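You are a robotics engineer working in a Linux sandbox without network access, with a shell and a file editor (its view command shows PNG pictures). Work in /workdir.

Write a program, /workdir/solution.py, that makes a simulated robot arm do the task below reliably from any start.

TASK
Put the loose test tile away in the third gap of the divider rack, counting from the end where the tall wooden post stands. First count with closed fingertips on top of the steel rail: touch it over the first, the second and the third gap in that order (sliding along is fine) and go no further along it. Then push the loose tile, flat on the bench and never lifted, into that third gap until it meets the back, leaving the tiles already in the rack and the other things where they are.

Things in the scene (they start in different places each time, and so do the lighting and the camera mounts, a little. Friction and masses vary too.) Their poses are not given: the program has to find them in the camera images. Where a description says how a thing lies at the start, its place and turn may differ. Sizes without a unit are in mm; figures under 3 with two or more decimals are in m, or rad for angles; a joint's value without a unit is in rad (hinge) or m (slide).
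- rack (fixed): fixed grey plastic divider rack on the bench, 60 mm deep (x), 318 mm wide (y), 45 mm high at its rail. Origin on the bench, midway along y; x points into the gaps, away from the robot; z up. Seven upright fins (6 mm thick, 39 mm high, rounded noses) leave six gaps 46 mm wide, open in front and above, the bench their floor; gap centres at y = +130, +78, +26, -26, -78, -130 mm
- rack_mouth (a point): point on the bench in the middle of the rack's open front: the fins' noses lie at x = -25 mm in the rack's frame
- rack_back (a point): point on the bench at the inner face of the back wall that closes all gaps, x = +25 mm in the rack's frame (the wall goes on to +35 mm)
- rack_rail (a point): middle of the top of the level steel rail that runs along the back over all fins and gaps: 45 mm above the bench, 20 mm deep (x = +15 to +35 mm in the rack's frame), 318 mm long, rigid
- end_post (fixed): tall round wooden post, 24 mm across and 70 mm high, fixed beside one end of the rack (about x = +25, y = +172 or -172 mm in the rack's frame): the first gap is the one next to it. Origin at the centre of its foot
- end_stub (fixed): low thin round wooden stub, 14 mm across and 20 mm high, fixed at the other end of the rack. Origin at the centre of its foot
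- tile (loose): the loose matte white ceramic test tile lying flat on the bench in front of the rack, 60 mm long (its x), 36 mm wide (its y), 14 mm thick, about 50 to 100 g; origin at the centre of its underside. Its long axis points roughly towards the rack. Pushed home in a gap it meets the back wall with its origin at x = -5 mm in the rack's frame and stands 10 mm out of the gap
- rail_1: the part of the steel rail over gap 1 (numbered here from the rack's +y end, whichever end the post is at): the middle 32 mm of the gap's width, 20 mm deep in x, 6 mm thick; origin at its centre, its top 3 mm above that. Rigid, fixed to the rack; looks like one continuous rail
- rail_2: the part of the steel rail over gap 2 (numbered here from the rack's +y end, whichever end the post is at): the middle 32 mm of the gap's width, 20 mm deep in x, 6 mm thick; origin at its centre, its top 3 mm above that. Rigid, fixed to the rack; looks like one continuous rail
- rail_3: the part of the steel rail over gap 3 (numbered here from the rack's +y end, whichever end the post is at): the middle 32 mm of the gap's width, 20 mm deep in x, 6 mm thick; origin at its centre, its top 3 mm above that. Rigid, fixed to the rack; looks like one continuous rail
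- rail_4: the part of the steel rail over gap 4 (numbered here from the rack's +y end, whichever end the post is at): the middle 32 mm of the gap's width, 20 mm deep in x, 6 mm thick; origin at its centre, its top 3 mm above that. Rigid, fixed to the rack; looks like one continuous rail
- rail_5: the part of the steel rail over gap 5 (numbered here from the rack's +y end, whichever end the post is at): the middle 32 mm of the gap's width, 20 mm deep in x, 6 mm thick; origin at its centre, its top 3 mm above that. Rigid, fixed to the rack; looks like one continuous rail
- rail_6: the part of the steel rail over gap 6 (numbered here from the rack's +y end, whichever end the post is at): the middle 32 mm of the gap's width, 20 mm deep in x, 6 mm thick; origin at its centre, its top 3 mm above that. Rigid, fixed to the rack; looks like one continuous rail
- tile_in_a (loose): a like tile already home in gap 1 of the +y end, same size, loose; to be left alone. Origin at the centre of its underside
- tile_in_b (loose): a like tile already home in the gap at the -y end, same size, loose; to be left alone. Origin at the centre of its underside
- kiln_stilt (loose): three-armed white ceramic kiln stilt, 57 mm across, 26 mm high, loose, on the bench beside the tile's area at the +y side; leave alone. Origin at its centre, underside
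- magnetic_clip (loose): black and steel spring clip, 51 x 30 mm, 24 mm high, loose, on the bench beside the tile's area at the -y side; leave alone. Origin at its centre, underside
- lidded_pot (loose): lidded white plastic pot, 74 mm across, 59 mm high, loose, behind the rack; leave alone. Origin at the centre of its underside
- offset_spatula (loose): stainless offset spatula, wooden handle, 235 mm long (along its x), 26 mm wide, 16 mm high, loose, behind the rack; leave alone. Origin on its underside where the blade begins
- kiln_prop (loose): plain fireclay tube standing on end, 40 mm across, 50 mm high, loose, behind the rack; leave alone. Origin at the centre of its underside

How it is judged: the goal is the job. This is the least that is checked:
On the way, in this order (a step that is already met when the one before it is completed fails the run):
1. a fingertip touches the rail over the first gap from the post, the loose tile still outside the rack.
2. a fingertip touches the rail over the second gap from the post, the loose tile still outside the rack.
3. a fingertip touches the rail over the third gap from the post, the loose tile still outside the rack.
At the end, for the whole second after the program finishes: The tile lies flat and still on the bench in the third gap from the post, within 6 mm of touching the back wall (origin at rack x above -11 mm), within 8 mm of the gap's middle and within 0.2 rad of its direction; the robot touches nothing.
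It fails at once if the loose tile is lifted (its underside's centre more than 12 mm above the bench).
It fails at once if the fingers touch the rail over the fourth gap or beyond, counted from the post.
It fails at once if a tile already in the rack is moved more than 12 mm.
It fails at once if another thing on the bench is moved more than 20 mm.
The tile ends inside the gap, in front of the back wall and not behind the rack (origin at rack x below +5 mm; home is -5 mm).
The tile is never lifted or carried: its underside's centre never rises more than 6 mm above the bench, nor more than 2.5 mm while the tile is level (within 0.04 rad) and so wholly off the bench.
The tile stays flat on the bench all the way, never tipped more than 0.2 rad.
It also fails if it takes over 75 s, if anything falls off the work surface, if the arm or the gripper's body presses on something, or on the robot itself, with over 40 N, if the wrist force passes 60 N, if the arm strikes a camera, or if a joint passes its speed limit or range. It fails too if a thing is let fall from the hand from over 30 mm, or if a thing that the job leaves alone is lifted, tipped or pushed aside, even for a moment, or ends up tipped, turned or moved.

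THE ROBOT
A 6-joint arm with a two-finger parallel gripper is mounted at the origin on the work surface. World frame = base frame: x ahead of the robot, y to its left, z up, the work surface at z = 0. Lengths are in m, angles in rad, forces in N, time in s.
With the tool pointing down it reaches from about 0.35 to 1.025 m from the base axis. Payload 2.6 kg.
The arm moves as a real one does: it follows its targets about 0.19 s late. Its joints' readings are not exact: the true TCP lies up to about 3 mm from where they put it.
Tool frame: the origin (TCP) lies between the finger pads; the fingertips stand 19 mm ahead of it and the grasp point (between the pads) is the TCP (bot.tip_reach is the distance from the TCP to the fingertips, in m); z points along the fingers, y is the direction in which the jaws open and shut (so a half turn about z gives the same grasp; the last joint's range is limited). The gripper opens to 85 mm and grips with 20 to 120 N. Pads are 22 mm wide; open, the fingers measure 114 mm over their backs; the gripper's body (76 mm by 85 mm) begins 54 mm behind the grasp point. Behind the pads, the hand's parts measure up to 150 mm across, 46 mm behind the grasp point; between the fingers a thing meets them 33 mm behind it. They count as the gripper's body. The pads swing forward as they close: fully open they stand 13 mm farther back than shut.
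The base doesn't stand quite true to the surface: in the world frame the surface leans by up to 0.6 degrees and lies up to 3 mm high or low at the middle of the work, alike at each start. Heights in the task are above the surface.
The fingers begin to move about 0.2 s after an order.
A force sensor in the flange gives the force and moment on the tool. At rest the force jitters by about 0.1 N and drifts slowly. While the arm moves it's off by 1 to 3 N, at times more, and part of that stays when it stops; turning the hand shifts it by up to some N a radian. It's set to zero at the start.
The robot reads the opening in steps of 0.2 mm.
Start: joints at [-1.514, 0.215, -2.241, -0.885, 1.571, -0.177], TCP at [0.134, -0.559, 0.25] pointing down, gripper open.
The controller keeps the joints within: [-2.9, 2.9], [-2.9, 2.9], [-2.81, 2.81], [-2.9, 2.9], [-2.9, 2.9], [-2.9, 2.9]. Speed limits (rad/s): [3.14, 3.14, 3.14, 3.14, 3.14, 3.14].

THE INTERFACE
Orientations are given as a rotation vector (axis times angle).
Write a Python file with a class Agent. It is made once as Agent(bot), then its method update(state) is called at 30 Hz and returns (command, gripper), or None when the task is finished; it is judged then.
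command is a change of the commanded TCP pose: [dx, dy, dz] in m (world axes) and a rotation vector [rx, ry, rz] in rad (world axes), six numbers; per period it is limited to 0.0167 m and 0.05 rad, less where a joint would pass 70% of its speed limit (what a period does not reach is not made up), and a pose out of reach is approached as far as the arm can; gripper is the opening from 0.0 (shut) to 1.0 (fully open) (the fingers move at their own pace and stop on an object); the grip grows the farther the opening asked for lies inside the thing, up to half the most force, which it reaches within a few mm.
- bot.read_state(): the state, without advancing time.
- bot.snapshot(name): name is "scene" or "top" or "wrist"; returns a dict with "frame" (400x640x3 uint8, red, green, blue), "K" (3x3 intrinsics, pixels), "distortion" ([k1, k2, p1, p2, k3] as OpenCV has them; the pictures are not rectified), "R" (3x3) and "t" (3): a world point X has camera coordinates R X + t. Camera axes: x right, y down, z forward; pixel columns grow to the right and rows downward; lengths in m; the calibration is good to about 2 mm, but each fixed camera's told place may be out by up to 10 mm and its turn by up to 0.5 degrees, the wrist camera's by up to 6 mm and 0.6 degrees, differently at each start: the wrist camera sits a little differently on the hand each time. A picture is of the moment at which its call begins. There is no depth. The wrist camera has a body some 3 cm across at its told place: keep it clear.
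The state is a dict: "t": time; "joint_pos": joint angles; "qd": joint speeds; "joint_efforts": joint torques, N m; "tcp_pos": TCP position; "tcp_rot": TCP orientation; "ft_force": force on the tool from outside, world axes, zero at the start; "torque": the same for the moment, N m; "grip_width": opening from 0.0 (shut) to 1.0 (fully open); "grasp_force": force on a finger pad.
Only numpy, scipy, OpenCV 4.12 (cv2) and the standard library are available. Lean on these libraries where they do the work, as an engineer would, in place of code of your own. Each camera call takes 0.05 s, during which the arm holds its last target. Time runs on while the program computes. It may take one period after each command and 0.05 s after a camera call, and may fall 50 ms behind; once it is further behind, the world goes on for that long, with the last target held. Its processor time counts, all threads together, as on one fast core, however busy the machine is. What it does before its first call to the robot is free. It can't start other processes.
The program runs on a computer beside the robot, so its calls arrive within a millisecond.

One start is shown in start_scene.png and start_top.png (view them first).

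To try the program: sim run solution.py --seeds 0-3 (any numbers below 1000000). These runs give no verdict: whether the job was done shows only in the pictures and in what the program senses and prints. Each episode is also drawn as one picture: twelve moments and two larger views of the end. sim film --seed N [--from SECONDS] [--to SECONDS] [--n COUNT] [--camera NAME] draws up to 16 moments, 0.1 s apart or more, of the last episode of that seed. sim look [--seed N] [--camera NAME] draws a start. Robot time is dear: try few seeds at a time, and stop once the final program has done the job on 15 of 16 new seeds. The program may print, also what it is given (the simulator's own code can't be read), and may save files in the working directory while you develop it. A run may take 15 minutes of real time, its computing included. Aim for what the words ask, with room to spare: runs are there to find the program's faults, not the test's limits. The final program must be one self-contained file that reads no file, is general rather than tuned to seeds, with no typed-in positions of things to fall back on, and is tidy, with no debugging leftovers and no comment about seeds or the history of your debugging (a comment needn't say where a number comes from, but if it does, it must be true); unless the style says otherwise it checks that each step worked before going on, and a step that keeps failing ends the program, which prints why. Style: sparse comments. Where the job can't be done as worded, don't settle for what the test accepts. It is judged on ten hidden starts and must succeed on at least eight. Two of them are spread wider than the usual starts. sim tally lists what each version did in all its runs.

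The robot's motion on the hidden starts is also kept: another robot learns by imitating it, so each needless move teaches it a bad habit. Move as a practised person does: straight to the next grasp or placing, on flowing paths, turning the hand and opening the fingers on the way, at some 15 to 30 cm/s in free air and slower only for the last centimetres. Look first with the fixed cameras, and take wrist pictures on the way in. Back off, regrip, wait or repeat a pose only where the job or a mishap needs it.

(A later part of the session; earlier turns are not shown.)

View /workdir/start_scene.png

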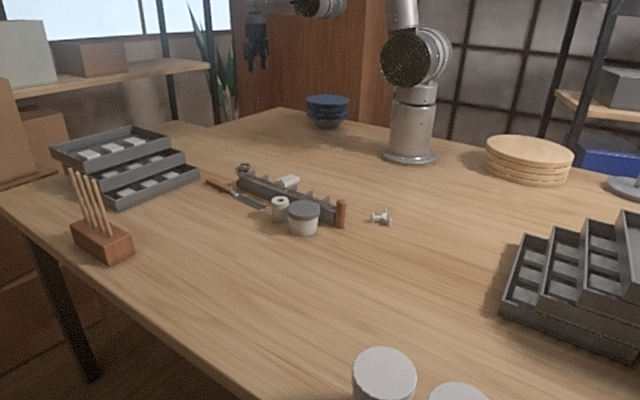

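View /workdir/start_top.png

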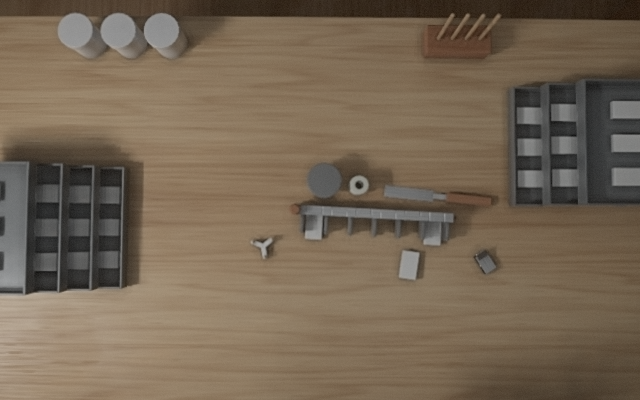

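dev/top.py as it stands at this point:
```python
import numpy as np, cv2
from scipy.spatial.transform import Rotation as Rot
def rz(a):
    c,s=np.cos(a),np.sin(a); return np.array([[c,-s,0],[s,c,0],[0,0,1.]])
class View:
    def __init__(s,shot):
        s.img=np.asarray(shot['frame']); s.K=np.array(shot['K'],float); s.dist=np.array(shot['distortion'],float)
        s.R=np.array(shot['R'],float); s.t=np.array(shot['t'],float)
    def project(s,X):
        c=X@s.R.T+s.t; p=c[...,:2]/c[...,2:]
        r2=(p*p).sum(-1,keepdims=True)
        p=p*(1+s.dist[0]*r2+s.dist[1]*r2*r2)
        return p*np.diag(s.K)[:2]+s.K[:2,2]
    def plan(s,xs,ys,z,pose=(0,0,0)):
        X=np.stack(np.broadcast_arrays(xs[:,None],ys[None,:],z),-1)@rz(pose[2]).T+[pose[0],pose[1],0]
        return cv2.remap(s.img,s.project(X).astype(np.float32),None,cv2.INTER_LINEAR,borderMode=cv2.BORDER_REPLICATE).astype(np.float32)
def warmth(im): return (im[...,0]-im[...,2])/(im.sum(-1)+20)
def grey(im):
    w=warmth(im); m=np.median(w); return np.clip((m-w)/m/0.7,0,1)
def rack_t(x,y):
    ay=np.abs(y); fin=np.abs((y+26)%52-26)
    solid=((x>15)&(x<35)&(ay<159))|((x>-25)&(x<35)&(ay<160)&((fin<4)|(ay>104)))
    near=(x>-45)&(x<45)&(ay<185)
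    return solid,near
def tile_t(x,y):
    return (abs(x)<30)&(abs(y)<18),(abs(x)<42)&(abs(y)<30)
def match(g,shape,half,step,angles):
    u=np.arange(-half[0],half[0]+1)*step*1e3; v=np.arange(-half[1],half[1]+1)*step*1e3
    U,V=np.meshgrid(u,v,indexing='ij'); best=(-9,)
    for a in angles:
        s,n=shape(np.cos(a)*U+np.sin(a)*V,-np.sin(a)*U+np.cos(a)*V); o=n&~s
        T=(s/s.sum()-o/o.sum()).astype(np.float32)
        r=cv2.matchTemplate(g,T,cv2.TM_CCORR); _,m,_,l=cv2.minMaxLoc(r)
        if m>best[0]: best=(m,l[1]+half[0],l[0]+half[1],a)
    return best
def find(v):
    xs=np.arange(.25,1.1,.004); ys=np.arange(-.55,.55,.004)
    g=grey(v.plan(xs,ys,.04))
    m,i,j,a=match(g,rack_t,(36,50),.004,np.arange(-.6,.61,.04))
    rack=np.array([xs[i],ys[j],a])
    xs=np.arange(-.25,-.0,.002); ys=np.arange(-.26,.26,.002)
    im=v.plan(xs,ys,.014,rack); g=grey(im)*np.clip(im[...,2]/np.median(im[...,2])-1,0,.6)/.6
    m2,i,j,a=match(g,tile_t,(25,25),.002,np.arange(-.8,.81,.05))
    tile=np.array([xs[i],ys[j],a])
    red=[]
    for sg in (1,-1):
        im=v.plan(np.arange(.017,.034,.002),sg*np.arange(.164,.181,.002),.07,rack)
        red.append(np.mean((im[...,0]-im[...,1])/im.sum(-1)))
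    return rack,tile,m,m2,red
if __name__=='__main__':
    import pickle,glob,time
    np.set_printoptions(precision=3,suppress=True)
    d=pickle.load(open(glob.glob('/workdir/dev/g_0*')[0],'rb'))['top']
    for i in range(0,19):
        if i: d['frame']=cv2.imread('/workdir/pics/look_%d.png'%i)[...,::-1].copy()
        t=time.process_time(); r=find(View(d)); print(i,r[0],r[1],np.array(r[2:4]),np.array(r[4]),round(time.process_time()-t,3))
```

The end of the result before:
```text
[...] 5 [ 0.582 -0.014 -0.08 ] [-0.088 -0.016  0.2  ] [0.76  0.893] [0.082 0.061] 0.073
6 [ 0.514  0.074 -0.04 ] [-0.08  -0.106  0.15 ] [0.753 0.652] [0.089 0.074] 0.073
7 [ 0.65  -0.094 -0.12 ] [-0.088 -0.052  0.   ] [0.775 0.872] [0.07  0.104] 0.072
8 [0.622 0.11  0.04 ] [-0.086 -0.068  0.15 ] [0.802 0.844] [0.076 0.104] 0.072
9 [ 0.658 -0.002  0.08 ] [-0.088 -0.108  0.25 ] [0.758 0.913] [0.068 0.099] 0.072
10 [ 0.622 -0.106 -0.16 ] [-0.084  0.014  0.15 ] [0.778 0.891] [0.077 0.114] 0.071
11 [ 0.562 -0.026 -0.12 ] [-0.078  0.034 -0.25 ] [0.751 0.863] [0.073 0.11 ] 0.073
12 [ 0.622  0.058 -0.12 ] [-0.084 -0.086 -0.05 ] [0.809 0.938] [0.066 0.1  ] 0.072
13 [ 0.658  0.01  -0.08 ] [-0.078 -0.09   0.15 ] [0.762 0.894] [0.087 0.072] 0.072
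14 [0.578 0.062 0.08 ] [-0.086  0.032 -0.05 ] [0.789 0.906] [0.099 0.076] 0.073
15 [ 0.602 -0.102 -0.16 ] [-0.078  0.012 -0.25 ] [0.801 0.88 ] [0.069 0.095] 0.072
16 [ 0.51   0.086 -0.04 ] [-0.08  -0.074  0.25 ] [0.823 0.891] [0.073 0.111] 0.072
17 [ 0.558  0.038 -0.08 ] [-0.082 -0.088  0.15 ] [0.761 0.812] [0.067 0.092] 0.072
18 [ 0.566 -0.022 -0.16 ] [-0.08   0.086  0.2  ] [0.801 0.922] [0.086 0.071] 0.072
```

```bash
cd /workdir; (sed '/^if __name__/,$d' dev/top.py; cat <<'E'
import pickle,os
class Agent:
    def __init__(s,bot):
        s.bot=bot; s.g=s.run(); s.log=[]; s.shots=[]; s.grip=0.
    def update(s,st):
        s.st=st
        try: p,yaw=next(s.g)
        except StopIteration:
            k=len([f for f in os.listdir('/workdir/dev') if f.startswith('e_')])
            pickle.dump((s.log,s.shots,s.info),open('/workdir/dev/e_%d.pkl'%(s.info[0][0]*1000),'wb')); return None
        d=np.clip(p-s.p,-.016,.016); R=Rot.from_euler('z',yaw)*Rot.from_euler('x',np.pi)
        w=(R*s.R.inv()).as_rotvec(); w*=min(1,.045/(np.linalg.norm(w)+1e-9))
        s.p=s.p+d; s.R=Rot.from_rotvec(w)*s.R; s.yaw=yaw
        s.log.append(np.r_[st['t'],s.p,st['tcp_pos'],st['ft_force'],st['grip_width']])
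        return np.r_[d,w],s.grip
    def snap(s,n='wrist'):
        st=s.bot.read_state(); s.shots.append((n,s.bot.snapshot(n),st))
    def move(s,p,yaw,T,snaps=()):
        p0,y0=s.p.copy(),s.yaw; n=int(T*30)
        for i in range(1,n+1):
            u=i/n; u=u*u*(3-2*u)
            if i in snaps: s.snap()
            yield p0+(p-p0)*u,y0+(yaw-y0)*u
    def run(s):
        s.p=np.array(s.st['tcp_pos']); s.R=Rot.from_rotvec(s.st['tcp_rot']); x=s.R.as_matrix()[:,0]; s.yaw=np.arctan2(x[1],x[0])
        s.snap('top'); s.snap('scene'); s.info=rack,tile,_,_,red=find(View(s.shots[0][1])); sg=1 if red[0]>red[1] else -1
        W=lambda x,y,z: rz(rack[2])@[x,y,z]+[rack[0],rack[1],0]
        yield from s.move(W(-.02,sg*.1,.19),rack[2],3.5,(70,80,90,100))
        yield from s.move(W(.025,sg*.125,.11),rack[2],1,(10,20,30))
        yield from s.move(s.p,rack[2],.5,(15,))
        yield from s.move(W(.025,sg*.026,.085),rack[2],1,(15,))
        yield from s.move(s.p,rack[2],.5,(15,))
        f0=s.st['ft_force'][2]
        while s.st['ft_force'][2]-f0<4 and s.p[2]>.05: yield s.p-[0,0,.0005],s.yaw
        yield from s.move(s.p,rack[2],.6,(15,))
        yield from s.move(s.p+[0,0,.02],rack[2],.5)
        yield from s.move(W(tile[0],tile[1]+.06,.08),rack[2],1,(15,30))
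        yield from s.move(W(tile[0],tile[1]+.06,.032),rack[2],.6)
        yield from s.move(s.p,rack[2],.5,(15,))
        f0=s.st['ft_force'][2]
        while s.st['ft_force'][2]-f0<4 and s.p[2]>.005: yield s.p-[0,0,.0005],s.yaw
        yield from s.move(s.p,rack[2],.5,(15,))
        yield from s.move(s.p+[0,0,.006],rack[2],.3)
        yield from s.move(W(tile[0]-.08,tile[1]+.06,s.p[2]),rack[2],.7)
        yield from s.move(W(tile[0]-.08,tile[1],s.p[2]),rack[2],.7)
        s.grip=.15
        yield from s.move(s.p,rack[2],1,(30,))
E
) > dev/exp.py; sim run dev/exp.py --seeds 0-2; ls dev pics
```

```text
seed 0: ran (19.07 s)
  peaks (forces smoothed over 0.04 s; joint_speed as a share of its limit): {'wrist_N': 44.48, 'joint_speed': 0.17}
seed 1: ran (19.13 s)
  peaks (forces smoothed over 0.04 s; joint_speed as a share of its limit): {'wrist_N': 50.71, 'joint_speed': 0.25}
seed 2: ran (19.13 s)
  peaks (forces smoothed over 0.04 s; joint_speed as a share of its limit): {'wrist_N': 49.75, 'joint_speed': 0.25}
seed 0 drawn, picture: /workdir/pics/film_4_0.png
seed 1 drawn, picture: /workdir/pics/film_4_1.png
seed 2 drawn, picture: /workdir/pics/film_4_2.png
3 run
dev:
e_574.pkl
e_630.pkl
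e_654.pkl
exp.py
g_0_955.pkl
grab.py
m.png
m2.png
top.py

pics:
film_4_0.png
film_4_1.png
film_4_2.png
look_1.png
look_10.png
look_11.png
look_12.png
look_13.png
look_14.png
look_15.png
look_16.png
look_17.png
look_18.png
look_2.png
look_3.png
look_4.png
look_5.png
look_6.png
look_7.png
look_8.png
look_9.png
```

```bash
cd /workdir; cat > dev/a.py <<'E'
import pickle,numpy as np,cv2,glob
from scipy.spatial.transform import Rotation as Rot
np.set_printoptions(precision=4,suppress=True,linewidth=160)
for f in ('654','630','574'):
    log,sh,info=pickle.load(open('dev/e_%s.pkl'%f,'rb')); log=np.array(log)
    W=[s for s in sh if s[0]=='wrist']
    for n,c,st in W[1:8:3]:
        Rt=Rot.from_rotvec(st['tcp_rot']).as_matrix(); C=-c['R'].T@c['t']
        print(f,Rt.T@(C-st['tcp_pos']),Rot.from_matrix(c['R']@Rt).as_rotvec(),c['K'][0],c['K'][1,2],c['distortion'][0])
    if f=='654':
        im=[s[1]['frame'][...,::-1] for s in W]; print(len(im))
        im=[im[i] for i in (1,2,3,4,5,7,9,10,11,12,13,15)]
        cv2.imwrite('dev/m.png',np.vstack([np.hstack(im[i:i+3]) for i in (0,3,6,9)]))
        l=log.copy(); l[:,1:7]*=1000
        np.set_printoptions(precision=2)
        print(l[:200:6]); k=np.argmax(l[:,9]>4); print(l[k-8:k+30])
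        k=np.argmin(l[:,3]); print(l[k-8:k+12])
        np.set_printoptions(precision=4)
E
python dev/a.py
```

View /workdir/dev/m.png

View /workdir/pics/film_4_0.png

```text
654 [ 0.081  -0.0242 -0.1235] [ 0.2578  0.259  -1.5545] [333.3975   0.     318.7617] 200.3360989749849 0.00883037836831282
654 [ 0.081  -0.0242 -0.1236] [ 0.2578  0.259  -1.5545] [333.3975   0.     318.7617] 200.3360989749849 0.00883037836831282
654 [ 0.081  -0.0242 -0.1236] [ 0.2578  0.259  -1.5545] [333.3975   0.     318.7617] 200.3360989749849 0.00883037836831282
16
[[   0.    133.8  -554.94  243.57  133.67 -555.05  243.58    0.      0.      0.      1.  ]
 [   0.3   139.84 -549.93  242.9   133.73 -557.24  246.21   -0.93   -0.36    0.08    1.  ]
 [   0.5   154.12 -538.11  241.32  139.05 -553.28  246.65   -0.86   -0.24   -0.91    0.69]
 [   0.7   175.53 -520.37  238.96  153.57 -542.45  247.39   -1.98   -0.07   -1.1     0.33]
 [   0.9   203.01 -497.6   235.92  174.92 -525.3   245.76   -1.63   -0.25   -1.34    0.  ]
 [   1.1   235.46 -470.72  232.33  202.08 -503.07  242.97   -1.5     0.13   -1.46    0.  ]
 [   1.3   271.8  -440.62  228.31  234.12 -476.69  239.59   -3.23   -0.08   -1.22    0.  ]
 [   1.5   310.94 -408.19  223.98  270.08 -447.04  235.77   -2.16    1.43   -1.18    0.  ]
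 [   1.7   351.8  -374.34  219.47  308.98 -415.15  233.     -2.97   -0.1    -1.35    0.  ]
 [   1.9   393.29 -339.96  214.88  349.9  -381.99  231.04   -2.59   -0.56   -1.11    0.  ]
 [   2.1   434.33 -305.96  210.34  389.09 -344.78  223.54   -4.24   -0.01   -0.9     0.  ]
 [   2.3   473.84 -273.24  205.97  429.89 -311.2   219.29   -4.36    0.8    -0.43    0.  ]
 [   2.55  510.72 -242.68  201.9   475.67 -272.84  213.99   -4.83   -0.86   -1.4     0.  ]
 [   2.75  543.89 -215.2   198.23  507.41 -247.72  211.6    -4.65   -0.26   -2.04    0.  ]
 [   3.    572.27 -191.69  195.09  543.49 -218.77  207.33   -5.87   -3.25   -0.92    0.  ]
 [   3.25  594.77 -173.05  192.6   576.17 -192.86  201.78   -4.67   -1.65   -0.6     0.  ]
 [   3.45  610.31 -160.17  190.89  593.57 -178.34  199.31   -6.11   -1.59   -0.21    0.  ]
 [   3.7   617.8  -153.97  190.06  610.85 -163.96  197.33   -5.76   -1.82   -1.14    0.  ]
 [   3.9   620.29 -155.08  186.11  616.82 -159.12  196.81   -5.61   -2.42   -1.56    0.  ]
 [   4.1   628.81 -161.79  169.26  619.53 -159.22  191.23   -6.04   -2.24   -0.84    0.  ]
 [   4.35  640.56 -171.05  146.01  629.83 -163.53  175.38   -5.93   -2.06   -1.13    0.  ]
 [   4.6   651.67 -179.8   124.03  642.41 -174.86  147.6    -4.87   -1.59   -1.46    0.  ]
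 [   4.8   658.25 -184.98  111.02  651.46 -182.69  131.93   -5.91   -1.99   -1.42    0.  ]
 [   5.05  658.77 -185.39  110.    657.64 -188.68  117.78   -5.8    -2.05   -1.02    0.  ]
 [   5.25  658.77 -185.39  110.    658.93 -189.44  117.35   -6.3    -2.61   -0.67    0.  ]
 [   5.5   658.82 -185.07  109.92  658.96 -189.52  117.03   -6.22   -2.14   -1.06    0.  ]
 [   5.7   660.94 -171.91  106.55  659.07 -189.57  116.81   -6.19   -1.99   -0.81    0.  ]
 [   5.9   665.08 -146.23   99.99  662.82 -179.54  115.16   -5.83   -3.84   -0.23    0.  ]
 [   6.15  669.73 -117.43   92.62  666.27 -148.47  106.42   -5.65   -2.11   -0.65    0.  ]
 [   6.35  673.37  -94.89   86.85  670.13 -123.02   99.99   -5.85   -2.25   -0.3     0.  ]
 [   6.55  674.54  -87.65   85.    673.33 -100.64   94.07   -6.44   -2.21   -1.35    0.  ]
 [   6.75  674.54  -87.65   85.    674.3   -92.82   91.86   -5.44   -1.52   -0.85    0.  ]
 [   6.95  674.54  -87.65   85.    674.43  -92.34   91.78   -6.07   -1.64   -0.99    0.  ]
 [   7.2   674.54  -87.65   83.    674.47  -92.05   91.68   -5.94   -1.44   -1.3     0.  ]]
[[  9.07 674.54 -87.65  55.   674.67 -91.86  64.95  -6.24  -2.6   -0.87   0.  ]
 [  9.1  674.54 -87.65  54.5  674.67 -91.85  64.45  -6.16  -2.01  -0.88   0.  ]
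 [  9.13 674.54 -87.65  54.   674.67 -91.86  63.95  -5.89  -2.07  -0.61   0.  ]
 [  9.17 674.54 -87.65  53.5  674.67 -91.85  63.45  -5.66  -1.98  -0.74   0.  ]
 [  9.2  674.54 -87.65  53.   674.67 -91.85  62.95  -5.65  -2.3   -0.7    0.  ]
 [  9.23 674.54 -87.65  52.5  674.67 -91.85  62.45  -5.97  -1.98  -0.69   0.  ]
 [  9.27 674.54 -87.65  52.   674.68 -91.86  61.95  -5.33  -1.88  -0.13   0.  ]
 [  9.3  674.54 -87.65  51.5  674.68 -91.85  61.45  -5.57  -2.14  -0.51   0.  ]
 [  9.33 674.54 -87.65  51.5  674.76 -91.89  61.12 -14.06   0.72  11.21   0.  ]
 [  9.37 674.54 -87.65  51.5  674.74 -91.87  61.12 -12.43  -0.31   6.61   0.  ]
 [  9.4  674.54 -87.65  51.5  674.8  -91.87  61.06 -20.11   1.38  18.98   0.  ]
 [  9.43 674.54 -87.65  51.5  674.84 -91.89  61.04 -24.93   2.7   22.38   0.  ]
 [  9.47 674.54 -87.65  51.5  674.85 -91.88  61.03 -26.74   2.92  25.05   0.  ]
 [  9.5  674.54 -87.65  51.5  674.87 -91.89  61.01 -29.62   3.8   27.7    0.  ]
 [  9.53 674.54 -87.65  51.5  674.88 -91.88  61.   -30.81   3.87  29.22   0.  ]
 [  9.57 674.54 -87.65  51.5  674.88 -91.87  61.   -31.56   3.81  30.16   0.  ]
 [  9.6  674.54 -87.65  51.5  674.88 -91.86  60.99 -32.14   3.75  30.69   0.  ]
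 [  9.63 674.54 -87.65  51.5  674.89 -91.87  60.99 -32.66   4.09  30.92   0.  ]
 [  9.67 674.54 -87.65  51.5  674.89 -91.86  60.99 -33.41   3.71  31.16   0.  ]
 [  9.7  674.54 -87.65  51.5  674.89 -91.86  60.99 -33.3    3.74  31.61   0.  ]
 [  9.73 674.54 -87.65  51.5  674.9  -91.86  60.99 -33.48   3.96  31.4    0.  ]
 [  9.77 674.54 -87.65  51.5  674.89 -91.86  60.99 -33.84   3.92  31.82   0.  ]
 [  9.8  674.54 -87.65  51.5  674.9  -91.86  60.99 -33.53   4.07  31.47   0.  ]
 [  9.88 674.54 -87.65  51.5  674.89 -91.86  60.99 -33.54   3.65  31.54   0.  ]
 [  9.92 674.54 -87.65  51.5  674.9  -91.86  60.99 -33.7    3.87  31.81   0.  ]
 [  9.95 674.54 -87.65  51.5  674.9  -91.86  60.99 -33.59   3.88  32.02   0.  ]
 [  9.98 674.54 -87.65  51.75 674.89 -91.85  60.99 -33.6    3.94  31.7    0.  ]
 [ 10.02 674.54 -87.65  52.47 674.9  -91.86  60.99 -34.     3.73  32.05   0.  ]
 [ 10.05 674.54 -87.65  53.58 674.89 -91.86  60.98 -33.76   3.65  31.66   0.  ]
 [ 10.08 674.54 -87.65  55.01 674.89 -91.86  60.99 -33.59   4.05  31.73   0.  ]
 [ 10.12 674.54 -87.65  56.69 674.9  -91.86  60.99 -33.36   3.65  31.94   0.  ]
 [ 10.15 674.54 -87.65  58.54 674.89 -91.86  60.98 -33.64   3.76  31.73   0.  ]
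 [ 10.18 674.54 -87.65  60.5  674.9  -91.86  60.99 -33.6    3.74  31.6    0.  ]
 [ 10.22 674.54 -87.65  62.5  674.89 -91.86  60.99 -33.74   3.69  31.78   0.  ]
 [ 10.25 674.54 -87.65  64.46 674.86 -91.85  61.02 -30.58   3.    26.67   0.  ]
 [ 10.28 674.54 -87.65  66.31 674.81 -91.84  61.09 -21.1    1.08  15.36   0.  ]
 [ 10.32 674.54 -87.65  67.99 675.04 -91.84  61.35  -5.2   -1.94  -1.16   0.  ]
 [ 10.35 674.54 -87.65  69.42 674.87 -92.06  61.98  -5.12  -2.68  -1.73   0.  ]]
[[ 14.17 582.87  91.24  10.   583.    87.01  19.95  -5.78  -1.33  -0.26   0.  ]
 [ 14.2  582.87  91.24   9.5  583.    87.01  19.45  -5.64  -1.65  -0.69   0.  ]
 [ 14.23 582.87  91.24   9.   583.    87.01  18.95  -6.07  -1.84  -0.42   0.  ]
 [ 14.27 582.87  91.24   8.5  583.    87.01  18.45  -6.28  -2.2   -0.56   0.  ]
 [ 14.3  582.87  91.24   8.   583.    87.01  17.95  -5.75  -1.58  -0.6    0.  ]
 [ 14.33 582.87  91.24   7.5  583.    87.01  17.45  -5.73  -1.88  -0.66   0.  ]
 [ 14.37 582.87  91.24   7.   583.    87.01  16.95  -5.96  -1.77  -0.61   0.  ]
 [ 14.4  582.87  91.24   6.5  583.01  87.01  16.45  -5.27  -2.47  -0.86   0.  ]
 [ 14.43 582.87  91.24   6.   583.    87.    15.95  -5.54  -2.47  -1.37   0.  ]
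 [ 14.47 582.87  91.24   6.   583.06  87.01  15.55 -11.47  -2.09   9.15   0.  ]
 [ 14.5  582.87  91.24   6.   583.04  87.02  15.54 -12.52  -2.04   9.05   0.  ]
 [ 14.53 582.87  91.24   6.   583.05  87.04  15.51 -16.5   -2.94  17.72   0.  ]
 [ 14.57 582.87  91.24   6.   583.06  87.04  15.48 -21.93  -3.15  23.56   0.  ]
 [ 14.6  582.87  91.24   6.   583.08  87.04  15.46 -25.89  -2.49  28.94   0.  ]
 [ 14.63 582.87  91.24   6.   583.08  87.05  15.45 -28.05  -3.52  31.06   0.  ]
 [ 14.67 582.87  91.24   6.   583.07  87.05  15.44 -29.01  -3.46  32.84   0.  ]
 [ 14.7  582.87  91.24   6.   583.08  87.05  15.43 -29.76  -3.29  33.88   0.  ]
 [ 14.73 582.87  91.24   6.   583.08  87.05  15.43 -30.33  -3.1   34.43   0.  ]
 [ 14.77 582.87  91.24   6.   583.08  87.06  15.43 -30.62  -3.21  34.79   0.  ]
 [ 14.8  582.87  91.24   6.   583.08  87.06  15.43 -31.28  -3.39  34.99   0.  ]]
630 [ 0.081  -0.0242 -0.1236] [ 0.2578  0.259  -1.5545] [333.3975   0.     318.7617] 200.3360989749849 0.00883037836831282
630 [ 0.081  -0.0242 -0.1236] [ 0.2578  0.259  -1.5545] [333.3975   0.     318.7617] 200.3360989749849 0.00883037836831282
630 [ 0.081  -0.0242 -0.1236] [ 0.2578  0.259  -1.5545] [333.3975   0.     318.7617] 200.3360989749849 0.00883037836831282
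574 [ 0.081  -0.0242 -0.1236] [ 0.2578  0.259  -1.5545] [333.3975   0.     318.7617] 200.3360989749849 0.00883037836831282
574 [ 0.081  -0.0242 -0.1236] [ 0.2578  0.259  -1.5545] [333.3975   0.     318.7617] 200.3360989749849 0.00883037836831282
574 [ 0.081  -0.0242 -0.1236] [ 0.2578  0.259  -1.5545] [333.3975   0.     318.7617] 200.3360989749849 0.00883037836831282
```

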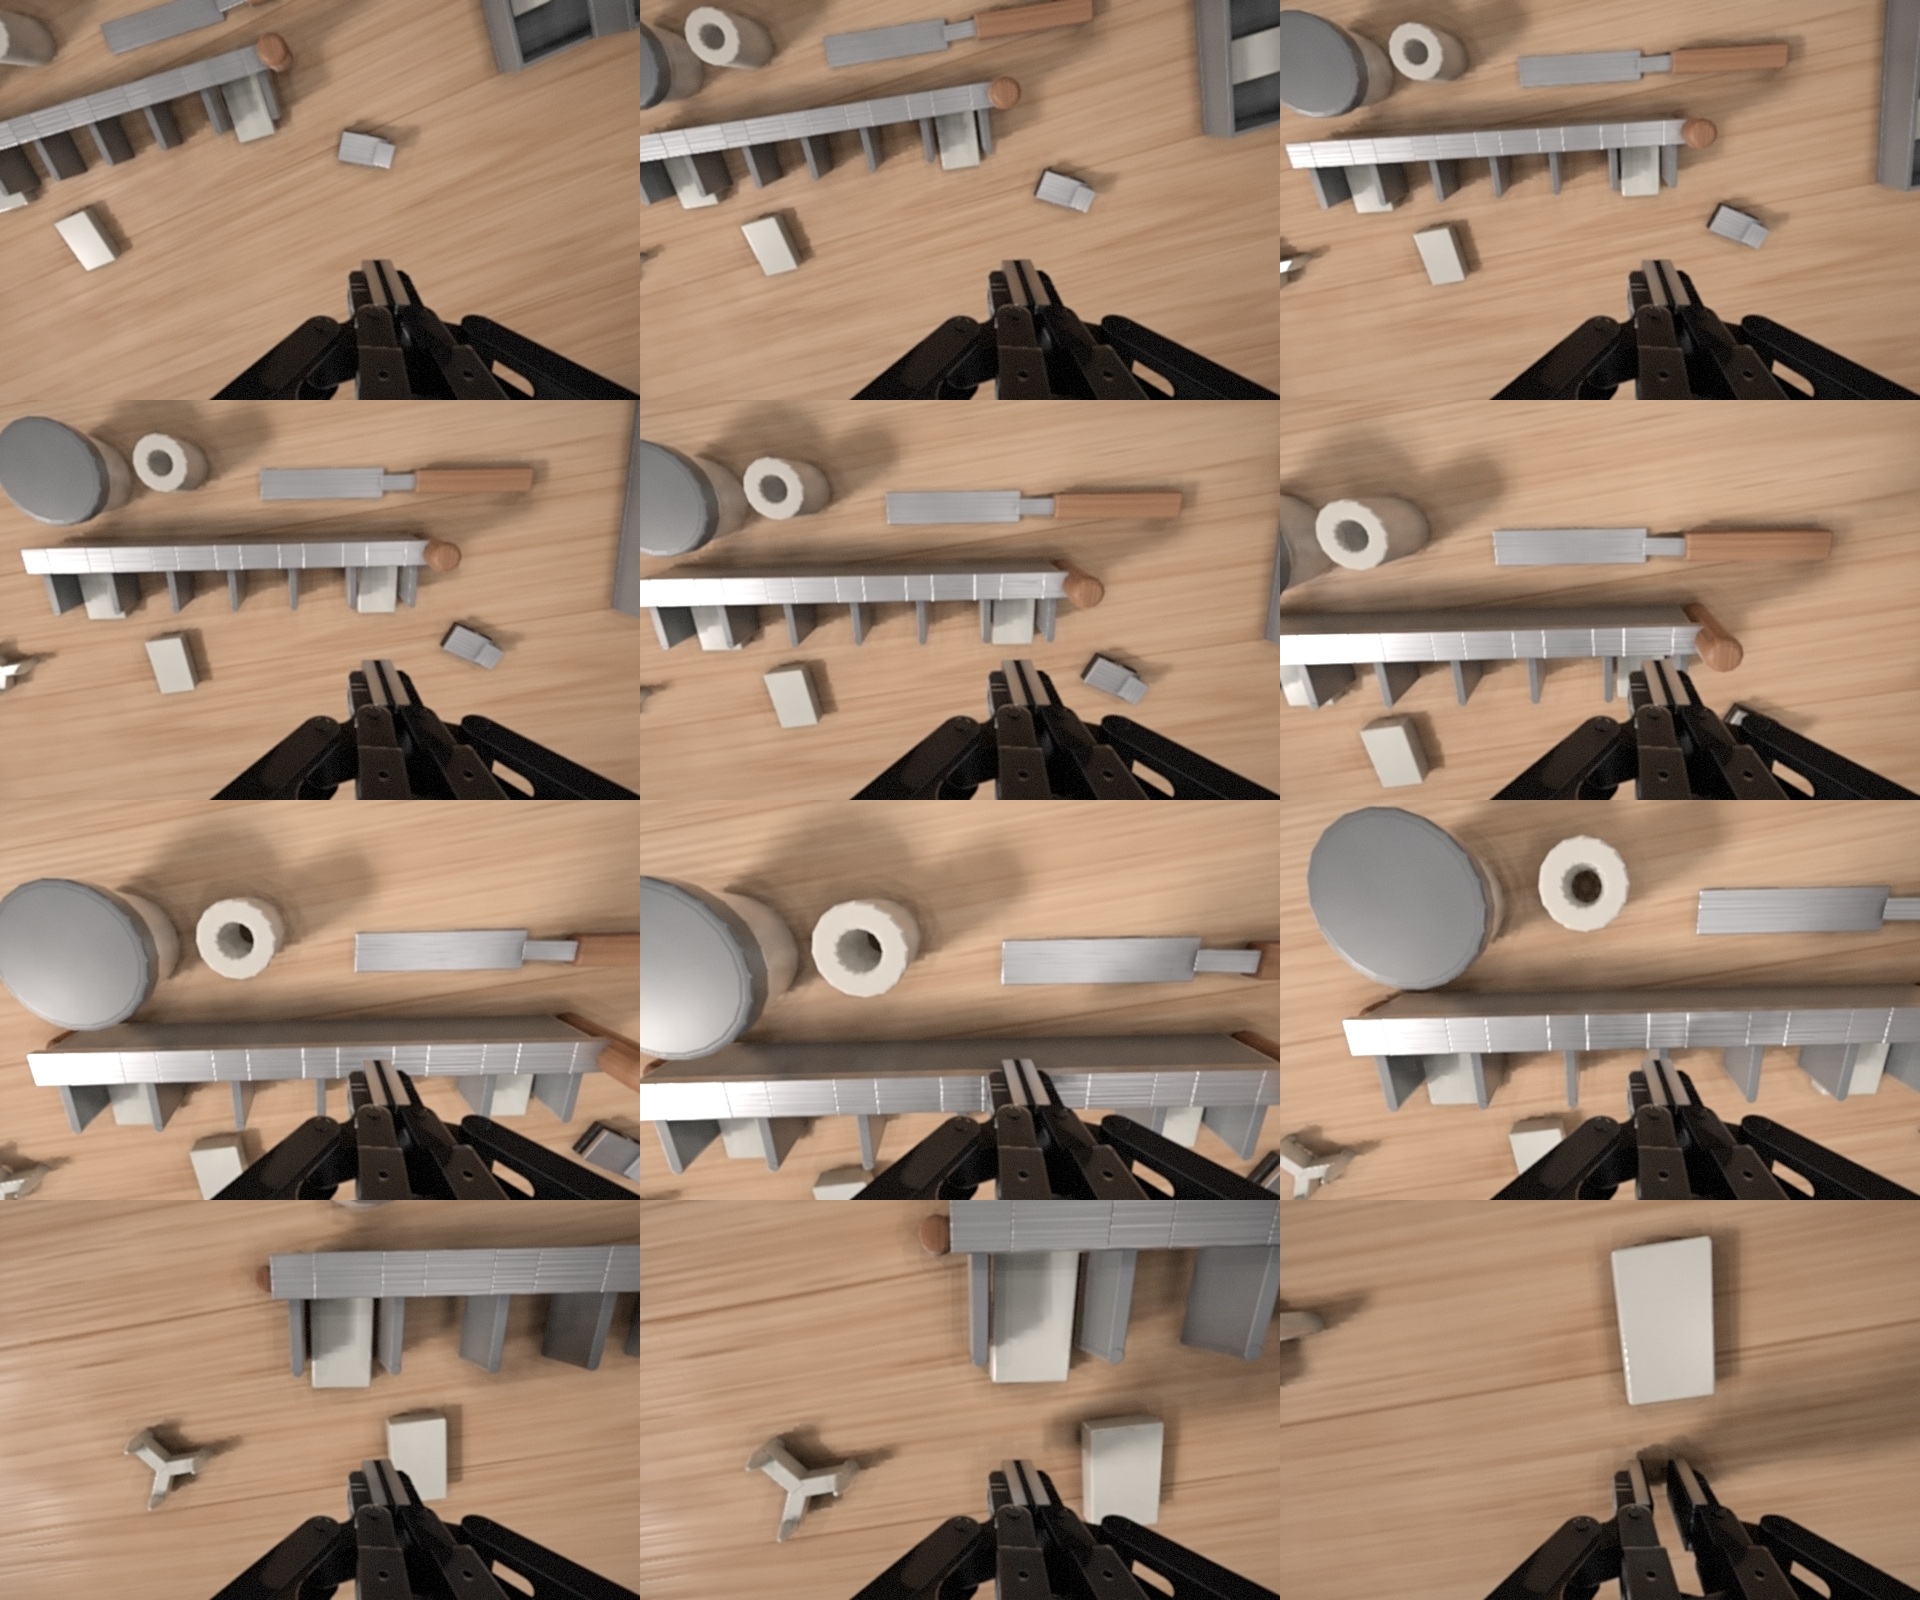

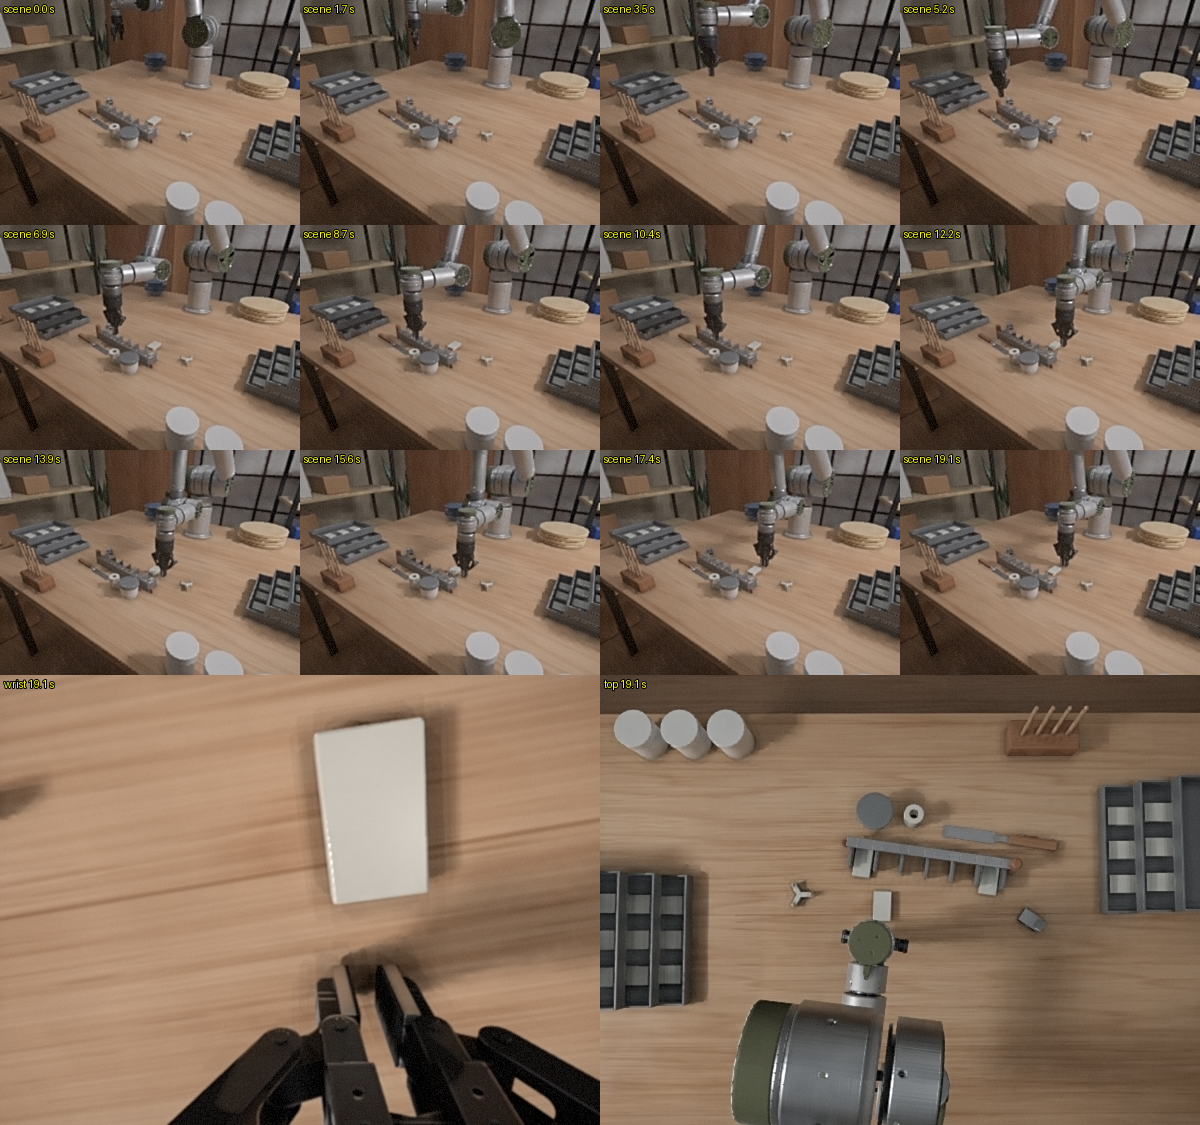

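```bash
cd /workdir; cat > dev/a.py <<'E'
import pickle,numpy as np,cv2,glob,sys
sys.path.insert(0,'dev'); from top import *
np.set_printoptions(precision=4,suppress=True,linewidth=160)
rows=[]
for f in ('654','630','574'):
    log,sh,info=pickle.load(open('dev/e_%s.pkl'%f,'rb')); log=np.array(log)
    print(f,sh[0][2]['tcp_pos'],sh[0][2]['tcp_rot'],'t0',log[:3,0],'off',log[-1,4:7]-log[-1,1:4], info)
    W=[s for s in sh if s[0]=='wrist']
    for i in (7,9,10,13,14,15): print('  ',W[i][2]['tcp_pos'],Rot.from_rotvec(W[i][2]['tcp_rot']).as_euler('xyz'),W[i][2]['ft_force'],W[i][2]['grip_width'])
    r=[]
    for i in (2,7,10,14):
        v=View(W[i][1]); st=W[i][2]; Rt=Rot.from_rotvec(st['tcp_rot']).as_matrix()
        im=cv2.resize((255*(v.img[230:400,290:460,::-1]/255.)**.6).astype(np.uint8),None,fx=3,fy=3,interpolation=cv2.INTER_CUBIC)
        for y in (-.008,0,.008):
            for z in (.019,-.019):
                p=(v.project(st['tcp_pos']+Rt@[.011,y,z])-[290,230]+.5)*3
                cv2.circle(im,tuple(p.astype(int)),2,(0,0,255),-1)
        r.append(im)
    rows.append(np.hstack(r))
cv2.imwrite('dev/m.png',np.vstack(rows))
k=np.argmin(abs(log[:,0]-5.3)); l=log[k:k+45].copy(); l[:,1:7]*=1000; print(l[:,[0,2,5,3,6]])
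E
python dev/a.py
```

View /workdir/dev/m.png

```text
654 [ 0.1337 -0.555   0.2436] [-2.4575  1.9385  0.0159] t0 [0.     0.1333 0.1667] off [ 0.0001 -0.0042  0.0068] (array([ 0.654, -0.058, -0.16 ]), array([-0.094,  0.076,  0.1  ]), 0.7487920522689819, 0.9112326502799988, [np.float32(0.07878758), np.float32(0.11008218)])
   [ 0.659  -0.1895  0.1172] [ 3.1389 -0.0157 -0.1601] [-6.0055 -1.885  -0.9446] 0.0
   [ 0.6744 -0.0923  0.0918] [ 3.139  -0.015  -0.1608] [-6.0652 -1.7479 -1.3673] 0.0
   [ 0.6749 -0.0919  0.061 ] [ 3.1361 -0.019  -0.1594] [-33.5343   4.0713  31.467 ] 0.0
   [0.5831 0.087  0.0393] [ 3.1386 -0.0158 -0.1602] [-5.3659 -1.6379 -0.6199] 0.0
   [0.5831 0.0871 0.0154] [ 3.1383 -0.0204 -0.1597] [-31.558   -3.2445  35.5191] 0.0
   [0.4945 0.0406 0.0188] [ 3.1388 -0.0152 -0.1601] [-5.8704 -2.0591 -1.2784] 0.15070257611241217
630 [ 0.1337 -0.555   0.2436] [-2.4575  1.9385  0.0159] t0 [0.     0.1333 0.1667] off [ 0.0001 -0.0042  0.0068] (array([ 0.63 , -0.002,  0.12 ]), array([-0.082, -0.036, -0.1  ]), 0.7871013879776001, 0.9045060276985168, [np.float32(0.10805518), np.float32(0.06655075)])
   [0.6401 0.1208 0.1171] [ 3.1387 -0.0157  0.1198] [ 0.8986  5.2889 -0.0784] 0.0
   [0.6515 0.0231 0.0917] [ 3.1386 -0.0148  0.1205] [ 1.3176  5.4558 -0.4043] 0.0
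   [0.652  0.0226 0.0607] [ 3.1364 -0.0194  0.1203] [-32.7364   6.6782  38.1631] 0.0
   [0.5459 0.0078 0.0393] [ 3.1391 -0.0158  0.1197] [0.5059 5.2511 0.3298] 0.0
   [0.5459 0.0078 0.0153] [ 3.1364 -0.021   0.1202] [-25.7577   7.7297  40.9068] 0.0
   [ 0.4736 -0.0613  0.0183] [ 3.1388 -0.0152  0.1199] [ 0.951   5.2048 -0.3806] 0.15070257611241217
574 [ 0.1337 -0.555   0.2436] [-2.4575  1.9385  0.0159] t0 [0.     0.1333 0.1667] off [ 0.0001 -0.0042  0.0068] (array([ 0.574, -0.014, -0.12 ]), array([-0.088, -0.014, -0.05 ]), 0.8137453198432922, 0.8986167311668396, [np.float32(0.105286635), np.float32(0.08430249)])
   [0.614  0.1029 0.1171] [ 3.139  -0.0157 -0.1202] [-1.0799  1.4201 -0.2759] 0.0
   [0.6022 0.005  0.0919] [ 3.1387 -0.0155 -0.1195] [ 0.2219  1.5822 -0.405 ] 0.0
   [0.6022 0.0046 0.0605] [ 3.1375 -0.0202 -0.1197] [-31.7007   3.901   39.1353] 0.0
   [0.4923 0.0382 0.0394] [ 3.1393 -0.0158 -0.12  ] [-0.8404  1.0624 -0.3341] 0.0
   [0.4923 0.0382 0.0151] [ 3.1384 -0.0212 -0.1196] [-20.7216   3.6043  36.5709] 0.0
   [ 0.4057 -0.012   0.0183] [ 3.1387 -0.0152 -0.1201] [-0.4427  1.7976 -1.5626] 0.15070257611241217
[[  5.2833 107.1083 102.9058 110.     117.2846]
 [  5.3167 107.1083 102.9159 110.     117.2583]
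 [  5.35   107.1083 102.9104 110.     117.2225]
 [  5.3833 107.1083 102.9114 110.     117.1779]
 [  5.4167 107.1083 102.92   110.     117.1298]
 [  5.5    106.7879 102.8667 109.9185 117.0159]
 [  5.5333 105.856  102.7882 109.6815 116.9866]
 [  5.5667 104.3562 102.7759 109.3    116.9402]
 [  5.6    102.3322 102.7785 108.7852 116.9187]
 [  5.6333  99.8277 102.7899 108.1481 116.9053]
 [  5.6667  96.8863 102.7988 107.4    116.9352]
 [  5.7     93.5518 102.7945 106.5519 116.9811]
 [  5.7333  89.8678 102.6754 105.6148 117.0356]
 [  5.7667  85.8781 101.9118 104.6    117.1076]
 [  5.8     81.6262 100.1943 103.5185 117.1713]
 [  5.8333  77.1559  97.6313 102.3815 117.0647]
 [  5.8667  72.5109  94.5948 101.2    116.4372]
 [  5.9     67.7348  91.309   99.9852 115.2887]
 [  5.9333  62.8714  87.6503  98.7481 113.886 ]
 [  5.9667  57.9642  83.5636  97.5    112.4961]
 [  6.05    53.0571  72.2655  96.2519 109.3184]
 [  6.0833  48.1937  67.9726  95.0148 108.0482]
 [  6.1167  43.4176  64.4566  93.8    107.0085]
 [  6.15    38.7726  61.2994  92.6185 106.2658]
 [  6.1833  34.3023  57.7319  91.4815 105.5822]
 [  6.2167  30.0504  53.5373  90.4    104.7016]
 [  6.25    26.0607  49.0381  89.3852 103.5944]
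 [  6.2833  22.3767  44.5498  88.4481 102.3563]
 [  6.3167  19.0422  40.1354  87.6    101.123 ]
 [  6.35    16.1008  35.7315  86.8519  99.9232]
 [  6.3833  13.5963  31.3686  86.2148  98.7794]
 [  6.4167  11.5723  27.1782  85.7     97.674 ]
 [  6.45    10.0725  23.226   85.3185  96.6341]
 [  6.4833   9.1406  19.6064  85.0815  95.6924]
 [  6.5167   8.8202  16.4135  85.      94.8318]
 [  6.55     8.8202  13.6037  85.      94.077 ]
 [  6.5833   8.8202  11.1624  85.      93.4261]
 [  6.6167   8.8202   9.1748  85.      92.8938]
 [  6.65     8.8202   7.6899  85.      92.5003]
 [  6.6833   8.8202   6.6775  85.      92.243 ]
 [  6.7167   8.8202   6.0383  85.      92.1079]
 [  6.75     8.8202   5.6421  85.      92.057 ]
 [  6.7833   8.8202   5.3955  85.      92.0417]
 [  6.8167   8.8202   5.2357  85.      92.0293]
 [  6.85     8.8202   5.1536  85.      92.0207]]
```

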